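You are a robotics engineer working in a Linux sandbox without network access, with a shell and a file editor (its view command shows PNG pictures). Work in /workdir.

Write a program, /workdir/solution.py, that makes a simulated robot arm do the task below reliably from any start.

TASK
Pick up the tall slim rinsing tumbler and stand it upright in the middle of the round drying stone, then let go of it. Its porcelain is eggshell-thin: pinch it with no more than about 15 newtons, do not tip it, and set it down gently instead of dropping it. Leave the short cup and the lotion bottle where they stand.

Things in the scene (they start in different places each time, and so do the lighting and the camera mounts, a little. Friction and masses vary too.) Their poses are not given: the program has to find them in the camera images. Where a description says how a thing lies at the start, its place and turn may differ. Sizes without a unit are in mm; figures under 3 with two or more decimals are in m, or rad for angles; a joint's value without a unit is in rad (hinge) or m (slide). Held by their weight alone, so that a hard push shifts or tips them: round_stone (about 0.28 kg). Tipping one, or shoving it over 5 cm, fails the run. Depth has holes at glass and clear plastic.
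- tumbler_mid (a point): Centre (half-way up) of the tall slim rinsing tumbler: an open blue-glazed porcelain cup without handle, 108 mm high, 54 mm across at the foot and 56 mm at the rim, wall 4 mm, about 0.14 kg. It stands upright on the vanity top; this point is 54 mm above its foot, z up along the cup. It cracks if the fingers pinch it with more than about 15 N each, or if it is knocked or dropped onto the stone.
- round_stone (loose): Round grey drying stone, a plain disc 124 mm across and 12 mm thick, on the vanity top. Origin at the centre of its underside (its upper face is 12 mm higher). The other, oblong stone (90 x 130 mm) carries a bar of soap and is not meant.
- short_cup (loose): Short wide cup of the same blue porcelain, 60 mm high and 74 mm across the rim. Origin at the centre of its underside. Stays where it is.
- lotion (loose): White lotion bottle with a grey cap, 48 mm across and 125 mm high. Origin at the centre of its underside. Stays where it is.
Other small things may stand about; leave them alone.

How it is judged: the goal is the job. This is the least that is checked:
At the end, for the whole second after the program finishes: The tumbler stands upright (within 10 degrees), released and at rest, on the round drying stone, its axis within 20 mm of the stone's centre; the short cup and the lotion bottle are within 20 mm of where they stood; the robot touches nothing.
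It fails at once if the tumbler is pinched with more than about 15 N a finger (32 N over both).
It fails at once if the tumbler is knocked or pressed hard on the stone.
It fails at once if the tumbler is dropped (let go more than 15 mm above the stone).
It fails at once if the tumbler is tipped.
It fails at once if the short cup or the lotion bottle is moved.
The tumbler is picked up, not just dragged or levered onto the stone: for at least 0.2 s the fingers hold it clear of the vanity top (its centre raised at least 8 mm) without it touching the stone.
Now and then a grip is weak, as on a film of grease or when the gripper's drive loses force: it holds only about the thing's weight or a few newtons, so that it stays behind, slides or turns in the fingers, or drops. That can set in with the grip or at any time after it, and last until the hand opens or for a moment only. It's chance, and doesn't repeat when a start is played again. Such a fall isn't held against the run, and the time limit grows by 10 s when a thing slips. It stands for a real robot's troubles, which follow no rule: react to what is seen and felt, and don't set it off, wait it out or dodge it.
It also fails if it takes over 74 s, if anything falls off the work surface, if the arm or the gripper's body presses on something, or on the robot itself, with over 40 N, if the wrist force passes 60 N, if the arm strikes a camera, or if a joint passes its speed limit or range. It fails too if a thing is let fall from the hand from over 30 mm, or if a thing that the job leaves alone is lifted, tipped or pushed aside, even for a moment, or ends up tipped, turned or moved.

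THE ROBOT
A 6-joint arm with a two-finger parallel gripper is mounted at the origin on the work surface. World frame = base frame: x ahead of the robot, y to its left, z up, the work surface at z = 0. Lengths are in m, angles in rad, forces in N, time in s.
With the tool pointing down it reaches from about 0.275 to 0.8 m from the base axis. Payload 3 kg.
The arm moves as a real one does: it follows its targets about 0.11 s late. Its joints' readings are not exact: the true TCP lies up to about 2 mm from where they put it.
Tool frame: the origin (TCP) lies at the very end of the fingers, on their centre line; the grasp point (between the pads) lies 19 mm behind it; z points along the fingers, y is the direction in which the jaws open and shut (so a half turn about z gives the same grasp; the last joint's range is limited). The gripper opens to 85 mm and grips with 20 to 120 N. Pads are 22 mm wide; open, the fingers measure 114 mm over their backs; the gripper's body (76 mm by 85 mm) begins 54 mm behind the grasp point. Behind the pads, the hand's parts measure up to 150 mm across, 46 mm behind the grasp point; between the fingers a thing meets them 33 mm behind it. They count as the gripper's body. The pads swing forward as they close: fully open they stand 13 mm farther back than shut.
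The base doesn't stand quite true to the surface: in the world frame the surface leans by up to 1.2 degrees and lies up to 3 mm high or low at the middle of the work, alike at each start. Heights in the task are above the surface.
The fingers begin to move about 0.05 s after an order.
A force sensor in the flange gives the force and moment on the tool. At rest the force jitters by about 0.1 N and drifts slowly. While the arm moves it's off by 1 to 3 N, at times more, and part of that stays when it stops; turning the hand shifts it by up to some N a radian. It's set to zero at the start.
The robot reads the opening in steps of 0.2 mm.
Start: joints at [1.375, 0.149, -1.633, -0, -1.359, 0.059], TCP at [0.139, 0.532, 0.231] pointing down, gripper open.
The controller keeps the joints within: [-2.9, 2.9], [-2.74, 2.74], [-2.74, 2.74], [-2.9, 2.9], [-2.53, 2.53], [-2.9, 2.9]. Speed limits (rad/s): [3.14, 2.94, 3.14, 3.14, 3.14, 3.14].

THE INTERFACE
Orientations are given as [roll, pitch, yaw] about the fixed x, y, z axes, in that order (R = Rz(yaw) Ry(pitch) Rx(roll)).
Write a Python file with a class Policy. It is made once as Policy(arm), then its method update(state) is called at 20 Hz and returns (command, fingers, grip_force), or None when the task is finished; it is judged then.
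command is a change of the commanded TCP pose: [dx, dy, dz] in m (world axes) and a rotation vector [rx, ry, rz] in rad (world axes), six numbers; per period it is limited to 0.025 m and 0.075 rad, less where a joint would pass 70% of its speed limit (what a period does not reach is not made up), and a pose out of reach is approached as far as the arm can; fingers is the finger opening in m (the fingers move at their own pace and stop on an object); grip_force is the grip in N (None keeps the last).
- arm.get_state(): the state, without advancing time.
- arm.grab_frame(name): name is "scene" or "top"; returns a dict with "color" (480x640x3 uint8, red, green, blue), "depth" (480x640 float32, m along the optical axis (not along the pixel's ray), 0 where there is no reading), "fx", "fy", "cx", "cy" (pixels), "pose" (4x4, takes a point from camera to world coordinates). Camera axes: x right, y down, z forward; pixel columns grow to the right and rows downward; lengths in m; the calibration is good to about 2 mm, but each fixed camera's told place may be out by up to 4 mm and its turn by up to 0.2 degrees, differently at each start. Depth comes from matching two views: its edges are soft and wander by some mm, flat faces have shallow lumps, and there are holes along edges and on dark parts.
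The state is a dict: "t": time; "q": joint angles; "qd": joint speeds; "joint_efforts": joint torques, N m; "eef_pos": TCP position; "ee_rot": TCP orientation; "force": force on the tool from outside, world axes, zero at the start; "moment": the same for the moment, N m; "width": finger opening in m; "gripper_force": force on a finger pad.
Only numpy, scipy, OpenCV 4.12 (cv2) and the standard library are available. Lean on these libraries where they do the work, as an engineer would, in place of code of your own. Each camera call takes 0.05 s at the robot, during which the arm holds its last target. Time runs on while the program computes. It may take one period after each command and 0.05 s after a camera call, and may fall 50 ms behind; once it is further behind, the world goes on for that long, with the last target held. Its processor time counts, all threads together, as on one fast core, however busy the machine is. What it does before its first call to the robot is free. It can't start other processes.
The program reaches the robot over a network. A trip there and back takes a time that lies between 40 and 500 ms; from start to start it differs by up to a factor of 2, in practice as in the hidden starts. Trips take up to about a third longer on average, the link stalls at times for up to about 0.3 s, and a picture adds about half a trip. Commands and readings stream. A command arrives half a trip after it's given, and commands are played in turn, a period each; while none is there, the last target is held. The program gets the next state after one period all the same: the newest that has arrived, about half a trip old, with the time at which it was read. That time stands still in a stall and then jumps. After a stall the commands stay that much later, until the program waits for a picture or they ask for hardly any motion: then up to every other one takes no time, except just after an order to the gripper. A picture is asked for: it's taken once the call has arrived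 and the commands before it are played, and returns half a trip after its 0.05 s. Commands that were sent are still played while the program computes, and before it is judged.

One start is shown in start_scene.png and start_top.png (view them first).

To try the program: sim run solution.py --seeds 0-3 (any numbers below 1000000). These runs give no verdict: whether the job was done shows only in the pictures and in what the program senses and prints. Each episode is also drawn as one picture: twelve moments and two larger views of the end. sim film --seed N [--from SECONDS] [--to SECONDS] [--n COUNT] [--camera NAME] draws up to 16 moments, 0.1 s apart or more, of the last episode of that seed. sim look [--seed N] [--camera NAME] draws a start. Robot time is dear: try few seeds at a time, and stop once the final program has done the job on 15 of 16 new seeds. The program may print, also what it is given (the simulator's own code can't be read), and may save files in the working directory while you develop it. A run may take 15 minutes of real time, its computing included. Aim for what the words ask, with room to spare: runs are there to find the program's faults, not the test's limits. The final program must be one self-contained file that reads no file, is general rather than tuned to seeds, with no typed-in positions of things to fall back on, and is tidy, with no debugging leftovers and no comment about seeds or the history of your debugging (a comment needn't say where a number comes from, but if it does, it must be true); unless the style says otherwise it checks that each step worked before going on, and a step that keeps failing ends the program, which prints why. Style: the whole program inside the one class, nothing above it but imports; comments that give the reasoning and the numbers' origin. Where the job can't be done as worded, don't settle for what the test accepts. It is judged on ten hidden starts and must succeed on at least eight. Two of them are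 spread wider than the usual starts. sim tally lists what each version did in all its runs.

View /workdir/start_scene.png

View /workdir/start_top.png

```bash
cd /workdir; ls -la; sim --help; sim run --help; sim look --help; nproc; python3 -c "import matplotlib; print(matplotlib.__version__)"
```

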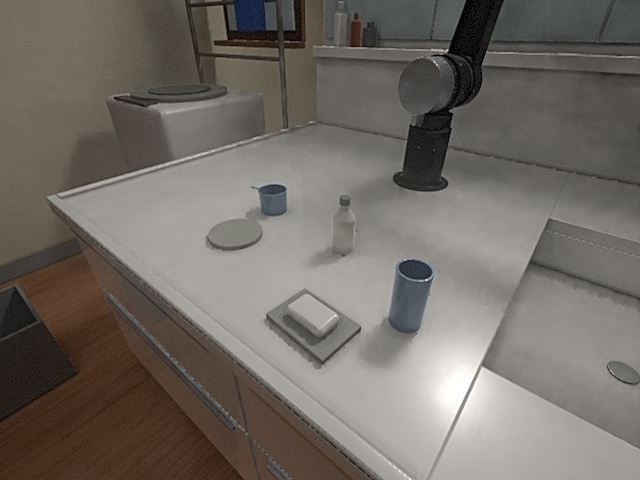

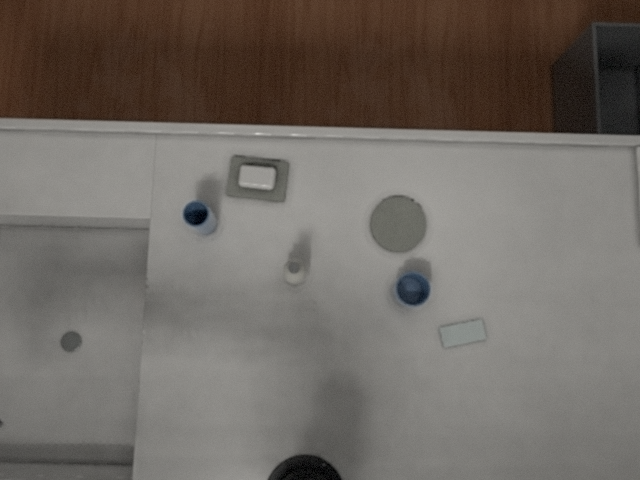

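```text
total 784
drwxr-xr-x  3 agent agent   4096 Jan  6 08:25 .
drwxr-xr-x 23 root  root    4096 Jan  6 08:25 ..
drwxr-xr-x  2 agent agent   4096 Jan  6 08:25 pics
-rw-r--r--  1 agent agent 424005 Jan  1  1970 start_scene.png
-rw-r--r--  1 agent agent 362456 Jan  1  1970 start_top.png
usage: sim [-h] {run,look,film,tally} ...

positional arguments:
  {run,look,film,tally}

options:
  -h, --help            show this help message and exit
usage: sim run [-h] [--seeds SEEDS] [--film] program

positional arguments:
  program

options:
  -h, --help     show this help message and exit
  --seeds SEEDS
  --film
usage: sim look [-h] [--seed SEED] [--camera CAMERA]

options:
  -h, --help       show this help message and exit
  --seed SEED
  --camera CAMERA
4
Traceback (most recent call last):
  File "<string>", line 1, in <module>
    import matplotlib; print(matplotlib.__version__)
    ^^^^^^^^^^^^^^^^^
ModuleNotFoundError: No module named 'matplotlib'
```

```bash
cd /workdir; mkdir -p data; cat > rec.py <<'E'
import numpy as np, pickle, os, time
class Policy:
    def __init__(s, arm):
        s.arm=arm
        print(arm.get_state())
        fr={}
        for n in ("top","scene"):
            fr[n]=[]
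            for i in range(3):
                fr[n].append(arm.grab_frame(n)); print(n, arm.get_state()['t'])
        k=len(os.listdir('/workdir/data'))
        pickle.dump(fr,open('/workdir/data/f%d_%d.pkl'%(k,os.getpid()),'wb'))
        for n in fr: print({k:v for k,v in fr[n][0].items() if k not in('color','depth')})
    def update(s,st): return None
E
sim run rec.py --seeds 0-5; ls data pics; sim tally
```

```text
seed 0: ran (3.3 s)
  peaks (forces smoothed over 0.04 s; joint_speed as a share of its limit): {'wrist_N': 0.02, 'joint_speed': 0.0}
  printed:
    {'t': 0.0, 'q': array([ 1.37491457e+00,  1.49607998e-01, -1.63353917e+00,  8.53561856e-05,
           -1.35949840e+00,  5.88945090e-02]), 'qd': array([ 1.00978505e-03, -3.94199176e-04, -2.04832906e-03, -9.81474137e-04,
           -1.29525950e-03,  8.62918064e-05]), 'joint_efforts': array([-4.02916849e-01, -3.47980012e+01,  2.53106854e+01, -7.40352350e-01,
           -1.14908961e-02,  3.20292716e-03]), 'eef_pos': array([0.13852941, 0.5320147 , 0.2307511 ]), 'ee_rot': array([-3.14157133e+00,  1.05599952e-03,  1.31600213e+00]), 'force': array([0., 0., 0.]), 'moment': array([-5.39419678e-05, -7.58980720e-04,  4.59115331e-04]), 'gripper_force': 0.0, 'width': 0.08537399999999999}
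    top 0.2333
    top 0.5917
    top 0.8917
    scene 1.2417
    scene 1.5583
    scene 1.9
    {'fx': 550.076258077482, 'fy': 550.076258077482, 'cx': 313.1396460515099, 'cy': 244.75447313165836, 'pose': array([[-0.00592165, -0.98934261,  0.14548585,  0.36608505],
           [-0.99996472,  0.00672523,  0.00503219, -0.00792993],
           [-0.00595698, -0.14545092, -0.98934754,  1.1888152 ],
           [ 0.        ,  0.        ,  0.        ,  1.        ]])}
    {'fx': 323.5763539648652, 'fy': 323.5763539648652, 'cx': 318.7892631684083, 'cy': 240.03752896743626, 'pose': array([[-0.65395011,  0.39024156, -0.64812096,  0.9532268 ],
           [ 0.7561746 ,  0.36370036, -0.54398715,  0.37550156],
           [ 0.02343543, -0.84583307, -0.53293265,  0.40626854],
           [ 0.        ,  0.        ,  0.        ,  1.        ]])}
seed 1: ran (3.56 s)
  peaks (forces smoothed over 0.04 s; joint_speed as a share of its limit): {'wrist_N': 0.02, 'joint_speed': 0.0}
  printed:
    {'t': 0.0, 'q': array([ 1.37491704e+00,  1.49610260e-01, -1.63354261e+00,  8.28994191e-05,
           -1.35949770e+00,  5.89010374e-02]), 'qd': array([-0.00047609,  0.00065324, -0.00173142, -0.00017663,  0.00283947,
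            0.00196113]), 'joint_efforts': array([-4.01183215e-01, -3.48084844e+01,  2.53146421e+01, -7.39165108e-01,
           -2.65668624e-03,  7.44985482e-03]), 'eef_pos': array([0.13852859, 0.53201358, 0.23074829]), 'ee_rot': array([-3.14157403e+00,  1.06085631e-03,  1.31599859e+00]), 'force': array([0., 0., 0.]), 'moment': array([0.00879702, 0.00586434, 0.00331481]), 'gripper_force': 0.0, 'width': 0.08537399999999999}
    top 0.25
    top 0.6583
    top 1.0333
    scene 1.4
    scene 1.775
    scene 2.15
    {'fx': 550.076258077482, 'fy': 550.076258077482, 'cx': 313.1396460515099, 'cy': 244.75447313165836, 'pose': array([[-0.02040309, -0.98803298,  0.15288735,  0.35053596],
           [-0.99974783,  0.021597  ,  0.00615226,  0.0013811 ],
           [-0.00938055, -0.15272327, -0.98822447,  1.21243989],
           [ 0.        ,  0.        ,  0.        ,  1.        ]])}
    {'fx': 323.5763539648652, 'fy': 323.5763539648652, 'cx': 318.7892631684083, 'cy': 240.03752896743626, 'pose': array([[-0.61644293,  0.38673936, -0.68587956,  0.95500793],
           [ 0.78708976,  0.32708668, -0.52297611,  0.3515275 ],
           [ 0.02208662, -0.86223371, -0.50602886,  0.37114219],
           [ 0.        ,  0.        ,  0.        ,  1.        ]])}
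seed 2: ran (2.86 s)
  peaks (forces smoothed over 0.04 s; joint_speed as a share of its limit): {'wrist_N': 0.02, 'joint_speed': 0.0}
  printed:
    {'t': 0.0, 'q': array([ 1.37492036e+00,  1.49610345e-01, -1.63354102e+00,  8.51260245e-05,
           -1.35950039e+00,  5.89030175e-02]), 'qd': array([-0.00074404, -0.0006883 ,  0.00146983,  0.00068805,  0.00179833,
           -0.00149366]), 'joint_efforts': array([-4.02888129e-01, -3.48155314e+01,  2.53103730e+01, -7.40511723e-01,
           -1.07654890e-02, -5.75357318e-03]), 'eef_pos': array([0.1385261 , 0.53201397, 0.23074891]), 'ee_rot': array([-3.14157193e+00,  1.06216482e-03,  1.31599946e+00]), 'force': array([0., 0., 0.]), 'moment': array([-0.00013504,  0.00127801,  0.00096374]), 'gripper_force': 0.0, 'width': 0.08537399999999999}
    top 0.1833
    top 0.4333
    top 0.6917
    scene 0.9667
    scene 1.2333
    scene 1.4833
    {'fx': 550.076258077482, 'fy': 550.076258077482, 'cx': 313.1396460515099, 'cy': 244.75447313165836, 'pose': array([[ 0.01270906, -0.98894654,  0.14772681,  0.36012304],
           [-0.99972502, -0.01547888, -0.01761511,  0.01877492],
           [ 0.01970705, -0.14746232, -0.98887132,  1.21707237],
           [ 0.        ,  0.        ,  0.        ,  1.        ]])}
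    {'fx': 323.5763539648652, 'fy': 323.5763539648652, 'cx': 318.7892631684083, 'cy': 240.03752896743626, 'pose': array([[-0.65563624,  0.38870317, -0.64734146,  0.9723664 ],
           [ 0.75505203,  0.33054375, -0.56624841,  0.38154053],
           [-0.00612788, -0.86002946, -0.51020758,  0.39284216],
           [ 0.        ,  0.        ,  0.        ,  1.        ]])}
seed 3: ran (2.93 s)
  peaks (forces smoothed over 0.04 s; joint_speed as a share of its limit): {'wrist_N': 0.02, 'joint_speed': 0.0}
  printed:
    {'t': 0.0, 'q': array([ 1.37491797e+00,  1.49609901e-01, -1.63354349e+00,  8.48455375e-05,
           -1.35949438e+00,  5.88997369e-02]), 'qd': array([-1.09790168e-03,  1.34804667e-03,  3.38584427e-04,  1.11577361e-03,
            7.18897229e-05, -9.89068718e-04]), 'joint_efforts': array([-4.09579249e-01, -3.48273710e+01,  2.53085719e+01, -7.31542695e-01,
           -6.99297634e-03, -1.14132856e-03]), 'eef_pos': array([0.13852763, 0.5320145 , 0.23074795]), 'ee_rot': array([-3.14157197e+00,  1.05816945e-03,  1.31600041e+00]), 'force': array([0., 0., 0.]), 'moment': array([-0.0069254 ,  0.00108471,  0.00527941]), 'gripper_force': 0.0, 'width': 0.08537399999999999}
    top 0.2
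    top 0.4583
    top 0.7167
    scene 1.0083
    scene 1.3083
    scene 1.5667
    {'fx': 550.076258077482, 'fy': 550.076258077482, 'cx': 313.1396460515099, 'cy': 244.75447313165836, 'pose': array([[ 0.02295367, -0.99259871,  0.11925151,  0.37442004],
           [-0.99959943, -0.02081125,  0.01918015,  0.00266019],
           [-0.01655642, -0.11964399, -0.9926788 ,  1.21582656],
           [ 0.        ,  0.        ,  0.        ,  1.        ]])}
    {'fx': 323.5763539648652, 'fy': 323.5763539648652, 'cx': 318.7892631684083, 'cy': 240.03752896743626, 'pose': array([[-0.64211878,  0.39455841, -0.65727249,  0.97156964],
           [ 0.76654361,  0.3413248 , -0.54397451,  0.36424516],
           [ 0.00971368, -0.85312428, -0.5216173 ,  0.39476789],
           [ 0.        ,  0.        ,  0.        ,  1.        ]])}
seed 4: ran (3.03 s)
  peaks (forces smoothed over 0.04 s; joint_speed as a share of its limit): {'wrist_N': 0.02, 'joint_speed': 0.0}
  printed:
    {'t': 0.0, 'q': array([ 1.37491762e+00,  1.49610364e-01, -1.63354172e+00,  8.68245858e-05,
           -1.35949719e+00,  5.88995687e-02]), 'qd': array([-0.00029953,  0.00078328, -0.00050773, -0.00104632, -0.00049537,
            0.00059741]), 'joint_efforts': array([-4.04282339e-01, -3.48217343e+01,  2.53085361e+01, -7.37341412e-01,
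           -1.79150589e-02, -4.36963622e-03]), 'eef_pos': array([0.13852717, 0.53201439, 0.23074847]), 'ee_rot': array([-3.14157012e+00,  1.05978308e-03,  1.31599981e+00]), 'force': array([0., 0., 0.]), 'moment': array([ 0.00122851, -0.00229773,  0.01075224]), 'gripper_force': 0.0, 'width': 0.08537399999999999}
    top 0.2
    top 0.4917
    top 0.775
    scene 1.05
    scene 1.3333
    scene 1.65
    {'fx': 550.076258077482, 'fy': 550.076258077482, 'cx': 313.1396460515099, 'cy': 244.75447313165836, 'pose': array([[ 0.01413611, -0.98751293,  0.15690247,  0.35270376],
           [-0.99961681, -0.01022214,  0.02572425, -0.01067091],
           [-0.02379915, -0.15720599, -0.98727903,  1.21425353],
           [ 0.        ,  0.        ,  0.        ,  1.        ]])}
    {'fx': 323.5763539648652, 'fy': 323.5763539648652, 'cx': 318.7892631684083, 'cy': 240.03752896743626, 'pose': array([[-0.62243614,  0.38205517, -0.68308645,  0.96842824],
           [ 0.78262823,  0.31290136, -0.53813176,  0.38985458],
           [ 0.00814266, -0.8695554 , -0.49376828,  0.39338813],
           [ 0.        ,  0.        ,  0.        ,  1.        ]])}
seed 5: ran (3.43 s)
  peaks (forces smoothed over 0.04 s; joint_speed as a share of its limit): {'wrist_N': 0.02, 'joint_speed': 0.0}
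  printed:
    {'t': 0.0, 'q': array([ 1.37491816e+00,  1.49607747e-01, -1.63354236e+00,  8.10816631e-05,
           -1.35949672e+00,  5.88964674e-02]), 'qd': array([ 5.19174269e-04,  2.54215881e-03, -9.44113783e-04, -2.00499400e-03,
            1.15859669e-03,  5.25078536e-05]), 'joint_efforts': array([-4.03491569e-01, -3.48363865e+01,  2.53005287e+01, -7.33656685e-01,
           -2.00607382e-02,  3.72705878e-03]), 'eef_pos': array([0.13852866, 0.53201419, 0.23074988]), 'ee_rot': array([-3.14157558e+00,  1.05701254e-03,  1.31600465e+00]), 'force': array([0., 0., 0.]), 'moment': array([-0.01034785, -0.00363945, -0.00088282]), 'gripper_force': 0.0, 'width': 0.08537399999999999}
    top 0.225
    top 0.5917
    top 0.9583
    scene 1.3167
    scene 1.6667
    scene 1.9833
    {'fx': 550.076258077482, 'fy': 550.076258077482, 'cx': 313.1396460515099, 'cy': 244.75447313165836, 'pose': array([[-0.014476  , -0.99004711,  0.1399899 ,  0.36110854],
           [-0.9998574 ,  0.0131152 , -0.01063841,  0.01335831],
           [ 0.00869653, -0.14012393, -0.99009578,  1.20240993],
           [ 0.        ,  0.        ,  0.        ,  1.        ]])}
    {'fx': 323.5763539648652, 'fy': 323.5763539648652, 'cx': 318.7892631684083, 'cy': 240.03752896743626, 'pose': array([[-0.66678511,  0.36090813, -0.65202986,  0.95852374],
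           [ 0.74437459,  0.36492528, -0.55922805,  0.36140928],
           [ 0.03611223, -0.8582394 , -0.51197758,  0.39428385],
           [ 0.        ,  0.        ,  0.        ,  1.        ]])}
6 run
data:
f0_876.pkl
f1_878.pkl
f2_877.pkl
f3_875.pkl
f4_1923.pkl
f5_1926.pkl

pics:
version 1, rec.py: 6 runs, on seeds 0-5; peak wrist force 0 N, highest fall 0 mm, largest shift of a thing to be left alone 0 mm
The program as it stands hasn't run.
```

```bash
cd /workdir; cat > v.py <<'E'
import numpy as np, pickle, glob, cv2
def cloud(f):
    v,u=np.mgrid[:480,:640]; d=f['depth']
    P=np.stack([(u-f['cx'])/f['fx']*d,(v-f['cy'])/f['fy']*d,d],-1)
    return P@f['pose'][:3,:3].T+f['pose'][:3,3]
rows=[]
for p in sorted(glob.glob('data/f*.pkl')):
    fr=pickle.load(open(p,'rb')); r=[]
    for n in ('top','scene'):
        f=fr[n][0]; z=cloud(f)[...,2]
        h=cv2.applyColorMap(np.clip((z+.015)/.14*255,0,255).astype('u1'),cv2.COLORMAP_TURBO); h[f['depth']==0]=0
        sl=np.s_[100:420,100:560] if n=='top' else np.s_[130:450,100:560]
        r+= [f['color'][...,::-1][sl],h[sl]]
    rows.append(np.hstack(r))
cv2.imwrite('a.png',np.vstack(rows[:3]));cv2.imwrite('b.png',np.vstack(rows[3:]))
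E
python3 v.py
```

View /workdir/a.png

View /workdir/b.png

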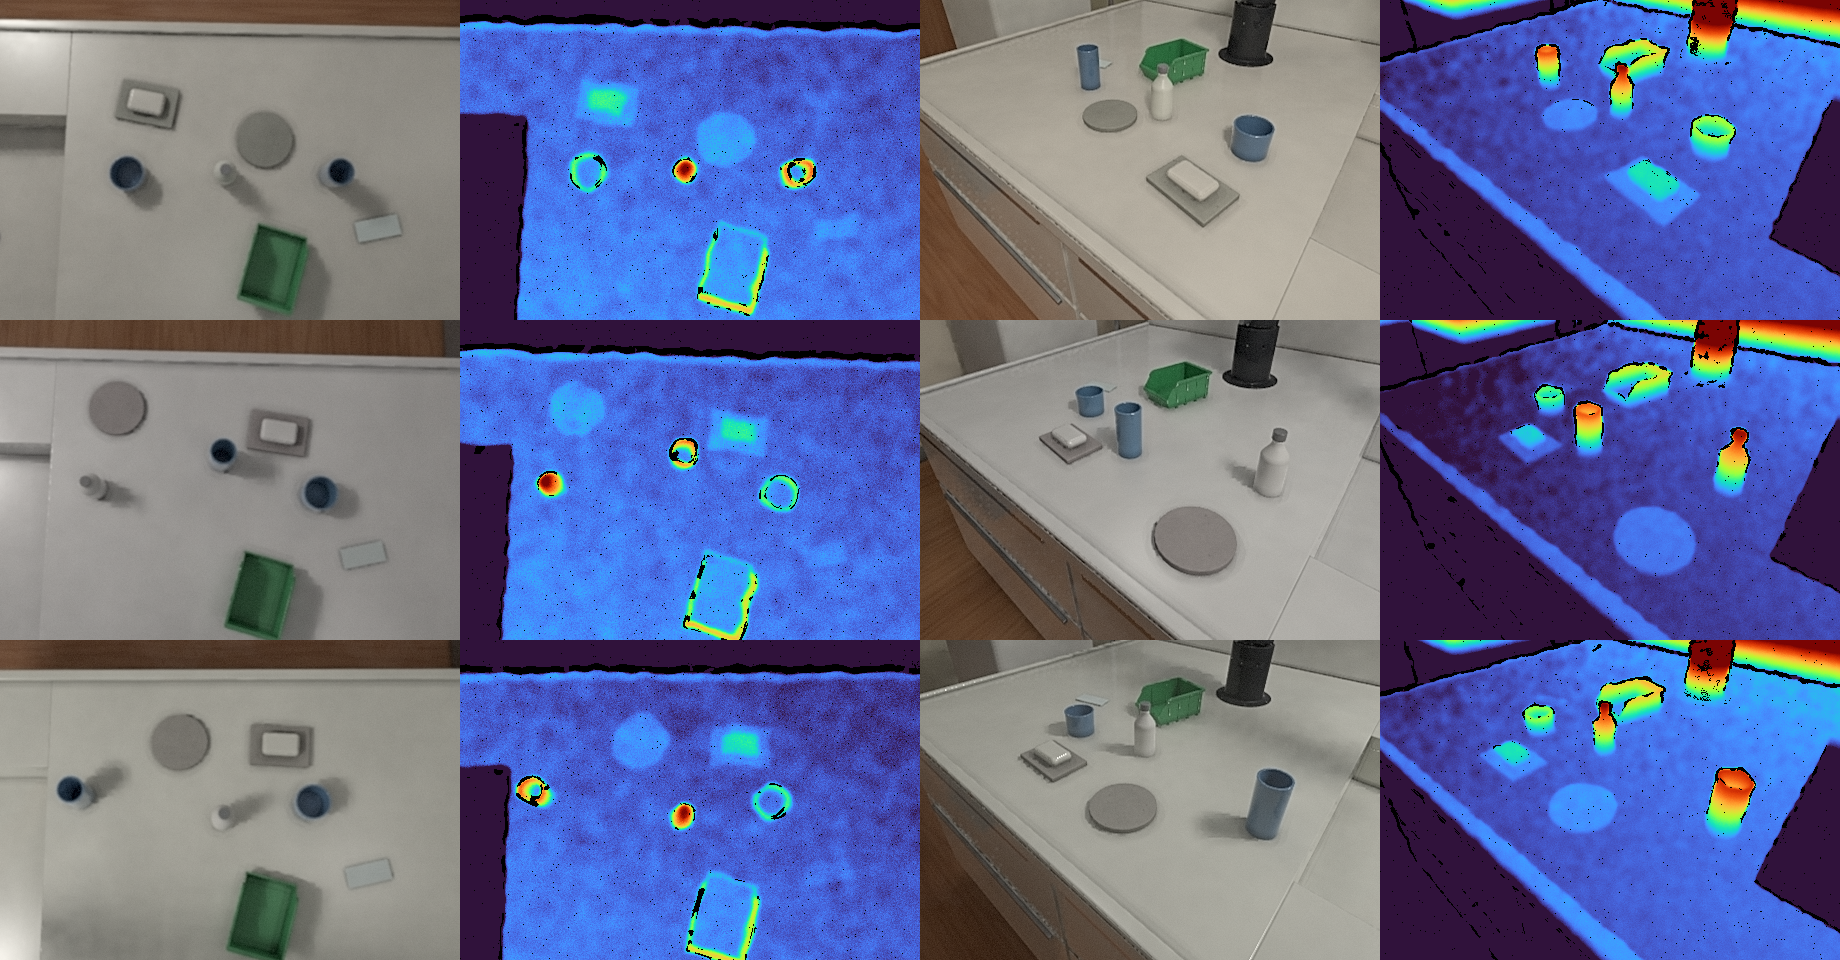

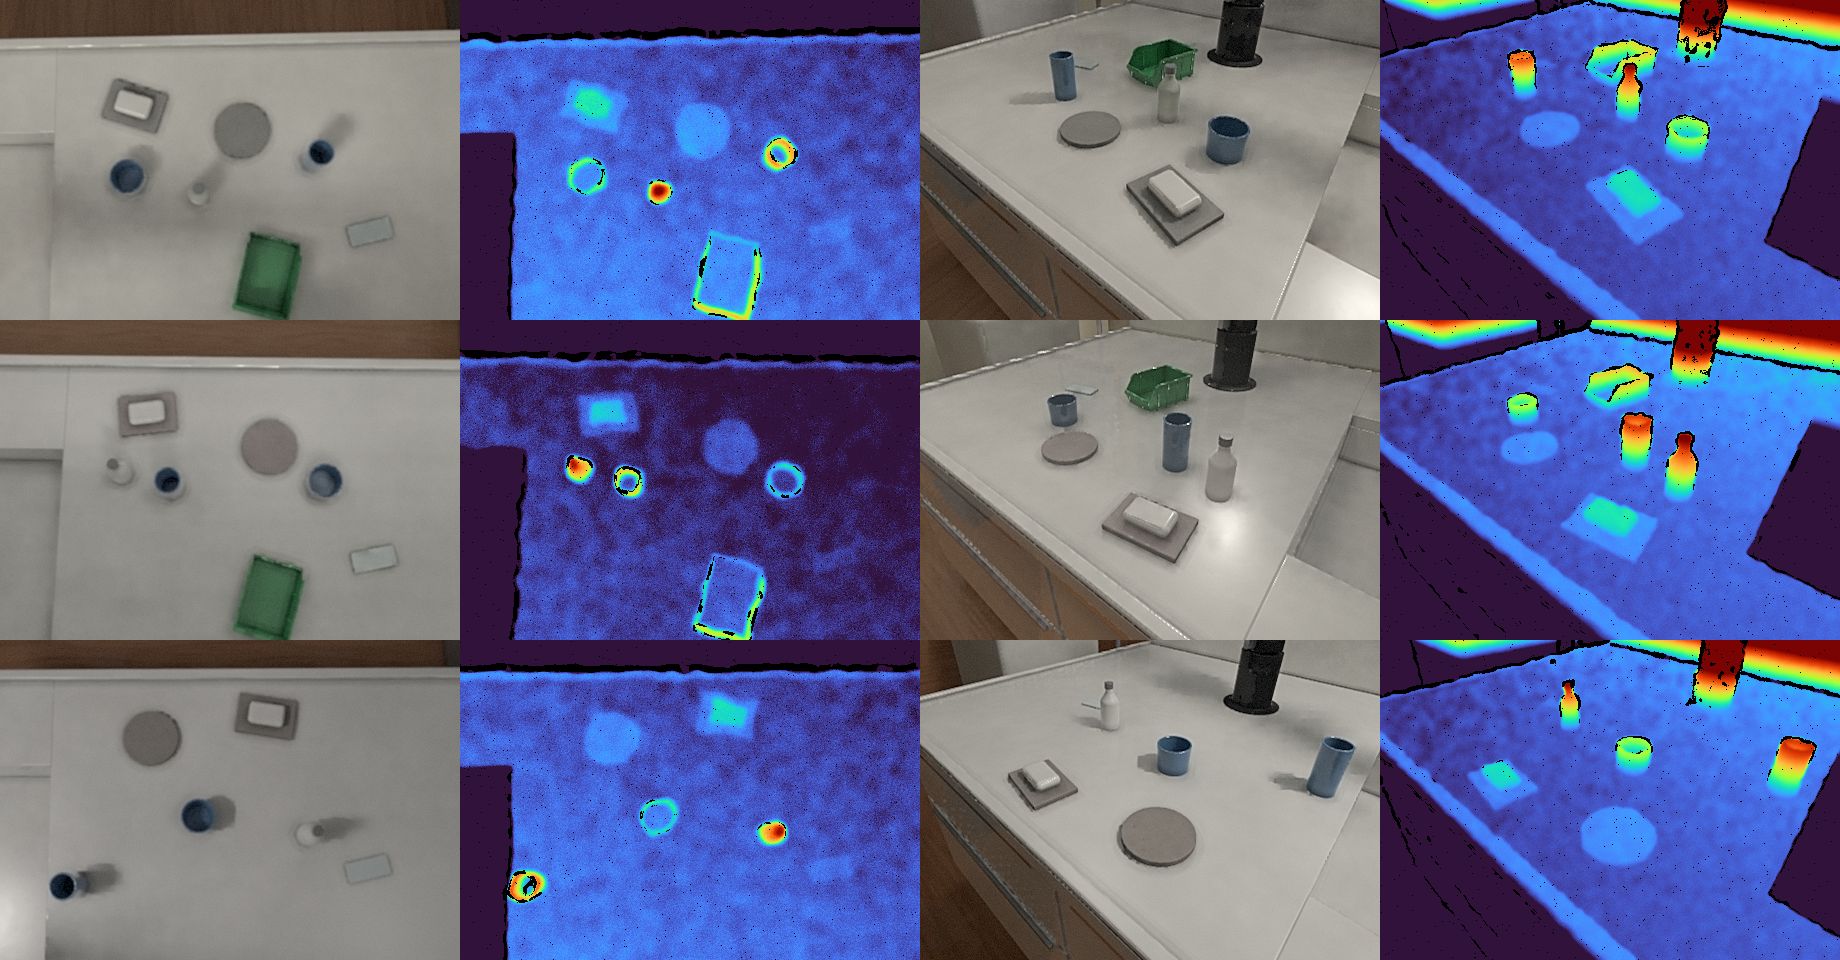

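```bash
cd /workdir; cat > v2.py <<'E'
import numpy as np, pickle, glob, cv2
from scipy.optimize import least_squares
from scipy import ndimage as ni
np.set_printoptions(precision=1,suppress=True)
def cloud(f):
    v,u=np.mgrid[:480,:640]; d=f['depth']
    P=np.stack([(u-f['cx'])/f['fx']*d,(v-f['cy'])/f['fy']*d,d],-1)
    return P@f['pose'][:3,:3].T+f['pose'][:3,3]
def proj(f,P):
    c=(P-f['pose'][:3,3])@f['pose'][:3,:3]
    return np.stack([c[:,0]/c[:,2]*f['fx']+f['cx'],c[:,1]/c[:,2]*f['fy']+f['cy']],1)
rows=[]
for p in sorted(glob.glob('data/f*.pkl')):
    fr=pickle.load(open(p,'rb')); r=[]
    print(p)
    for n in ('top','scene'):
      for k,f in enumerate(fr[n][:2]):
        P=cloud(f); ok=f['depth']>0
        m=ok&(P[...,0]>.15)&(P[...,0]<.7)&(P[...,1]>-.45)&(P[...,1]<.3)&(abs(P[...,2])<.025)
        Q=P[m][::7];A=np.c_[Q[:,:2]-[.5,0],np.ones(len(Q))];w=np.ones(len(Q),bool)
        for t in (.01,.006,.004,.004): c=np.linalg.lstsq(A[w],Q[w,2],rcond=None)[0];w=abs(A@c-Q[:,2])<t
        h=P[...,2]-((P[...,0]-.5)*c[0]+P[...,1]*c[1]+c[2])
        col=cv2.GaussianBlur(f['color'],(0,0),1).astype(float); b=(col[...,2]-col[...,0])/(col.sum(-1)+10)
        m=ok&(P[...,0]>.15)&(P[...,0]<.8)&(abs(P[...,1])<.5)&(h>.08)&(h<.12)&(b>.04)
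        c0=np.median(P[m][:,:2],0)
        near=ok&(np.linalg.norm(P[...,:2]-c0,axis=-1)<.055)&(h>(.02 if n=='scene' else .07))&(h<.115)
        Q=P[near][:,:2]-np.outer(h[near]-.086,-c[:2]);H=h[near]
        s=least_squares(lambda x:np.linalg.norm(Q-x,axis=1)-(.027+H/108 if n=='scene' else .026),c0,loss='cauchy',f_scale=.002)
        s2=least_squares(lambda x:np.linalg.norm(Q-x[:2],axis=1)-x[2],[*s.x,.027],loss='cauchy',f_scale=.002)
        print(' ',n,'plane',c*1e3,'tum',s.x*1e3,s2.x*1e3,len(Q),'blue',np.percentile(b[near],[10,50,90])*100,'top',np.percentile(H,97)*1e3)
        if k: continue
        z0=(s.x[0]-.5)*c[0]+s.x[1]*c[1]+c[2]
        u=proj(f,np.array([[*s.x,z0+.054]]))[0].astype(int); R=30 if n=='top' else 50; S=300/(2*R)
        im=cv2.resize(f['color'][u[1]-R:u[1]+R,u[0]-R:u[0]+R,::-1],(300,300),interpolation=cv2.INTER_CUBIC); im=cv2.convertScaleAbs(im,alpha=1.5)
        a=np.linspace(0,6.28,30)
        for hh,rr in((0,.027),(.108,.028)):
            cc=s.x-c[:2]*(hh-.086)
            for q in proj(f,np.c_[cc[0]+rr*np.cos(a),cc[1]+rr*np.sin(a),a*0+z0+hh]): cv2.circle(im,tuple(((q-u+R+.5)*S).astype(int).tolist()),1,(0,0,255),-1)
        r.append(im)
        im=np.zeros((300,300,3),'u1')
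        for q,hh in zip(Q,H): cv2.circle(im,tuple(((q-s.x)*3500+150).astype(int).tolist()),1,(255-int(hh*2000),150,int(hh*2000)),-1)
        cv2.circle(im,(150,150),96,(255,255,255)); r.append(im)
    rows.append(np.vstack(r))
cv2.imwrite('a.png',np.hstack(rows))
E
python3 v2.py
```

View /workdir/a.png

```text
data/f0_876.pkl
  top plane [-17.    6.8   3.3] tum [ 460.2 -231.4] [ 459.9 -231.5   25.5] 221 blue [ 1.   6.9 19.1] top 91.33805747630993
  top plane [-15.8   5.8   3.5] tum [ 459.1 -231.7] [ 458.2 -231.4   24.3] 209 blue [ 1.4 10.7 20.3] top 90.4686075631568
  scene plane [-13.8   7.4  -1.9] tum [ 461.9 -230. ] [ 463.9 -227.3   24.6] 707 blue [ 4.8  9.9 12. ] top 101.74686115258838
  scene plane [-13.8   6.9  -2. ] tum [ 461.7 -229.9] [ 463.8 -227.3   24.5] 708 blue [ 4.9  9.9 11.9] top 102.22465496534919
data/f1_878.pkl
  top plane [-13.8   7.5   4.1] tum [554.3 -21.5] [555.1 -22.5  24. ] 128 blue [ 3.9 11.8 19.5] top 87.90127480303333
  top plane [-14.4   8.2   4.1] tum [553.  -23.1] [553.5 -22.3  24.5] 126 blue [ 2.7 11.1 21.3] top 88.68588596918977
  scene plane [-15.7  11.3  -6.9] tum [548.8 -18. ] [550.7 -16.3  25.1] 1118 blue [ 6.9 11.3 16.9] top 103.72876024096878
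  scene plane [-16.5  11.2  -6.9] tum [548.5 -17.2] [550.6 -15.7  25.1] 1079 blue [ 7.3 11.4 16.8] top 103.60792412513699
data/f2_877.pkl
  top plane [-15.2   8.8   0.1] tum [515.1 284.2] [517.6 281.7  22.8] 242 blue [ 2.1 15.3 20.7] top 92.8828991887622
  top plane [-14.9   8.4   0.1] tum [516.1 283. ] [517.1 282.5  24.8] 275 blue [ 1.6 10.1 19.1] top 92.19899761757065
  scene plane [-18.1  10.6   1.4] tum [514.6 278.7] [516.6 279.8  25.3] 2090 blue [3.5 5.6 9.9] top 104.00334882526924
  scene plane [-18.6  10.4   1.5] tum [514.9 278.1] [516.8 279.5  25.4] 2080 blue [ 3.9  5.7 10. ] top 104.28503830508895
data/f3_875.pkl
  top plane [-18.8  10.6   1. ] tum [ 502.7 -212.2] [ 502.5 -211.8   24.8] 239 blue [ 2.8  6.7 15.5] top 89.09406785560728
  top plane [-17.8  10.9   1.1] tum [ 502.9 -209. ] [ 502.7 -208.5   24.7] 224 blue [ 2.4  9.2 16.5] top 88.66902601308637
  scene plane [-15.1   9.1  -2.8] tum [ 508.1 -215.5] [ 510.6 -213.8   24.8] 867 blue [ 5.   8.5 12.7] top 101.73469190782095
  scene plane [-15.2   9.   -2.8] tum [ 508.5 -215.8] [ 510.7 -213.9   24.9] 886 blue [ 4.4  8.3 12.2] top 102.46672239342556
data/f4_1923.pkl
  top plane [-15.1  10.  -10.5] tum [496.8 115.3] [497.3 114.8  25.1] 130 blue [ 1.6  9.4 17.2] top 84.33731028876198
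  top plane [-15.2  10.  -10.6] tum [494.5 113.9] [495.  113.6  24.8] 141 blue [ 0.8 11.3 18.2] top 84.59265038007884
  scene plane [-18.7   8.    1.1] tum [495.8 109.3] [498.1 110.5  25.2] 1285 blue [1.9 5.4 8.8] top 104.17034512935047
  scene plane [-18.3   8.    0.9] tum [495.8 109. ] [498.2 110.4  25. ] 1261 blue [2.  5.5 8.9] top 103.7132434583586
data/f5_1926.pkl
  top plane [-17.    9.4  -0.5] tum [319.  297.4] [319.  297.6  25.7] 265 blue [ 3.   7.9 23.4] top 92.29458941120218
  top plane [-16.    9.8  -0.4] tum [318.9 297.4] [318.6 297.5  25.3] 301 blue [ 2.1  6.  22.8] top 91.37971266711064
  scene plane [-17.7   6.   -0.5] tum [320.9 296.6] [323.3 296.9  25.4] 1562 blue [ 6.   9.1 18.2] top 104.65880525593703
  scene plane [-16.9   6.6  -0.5] tum [320.9 296.4] [323.3 296.9  25.4] 1513 blue [ 6.   9.  18.2] top 105.19314781892199
```

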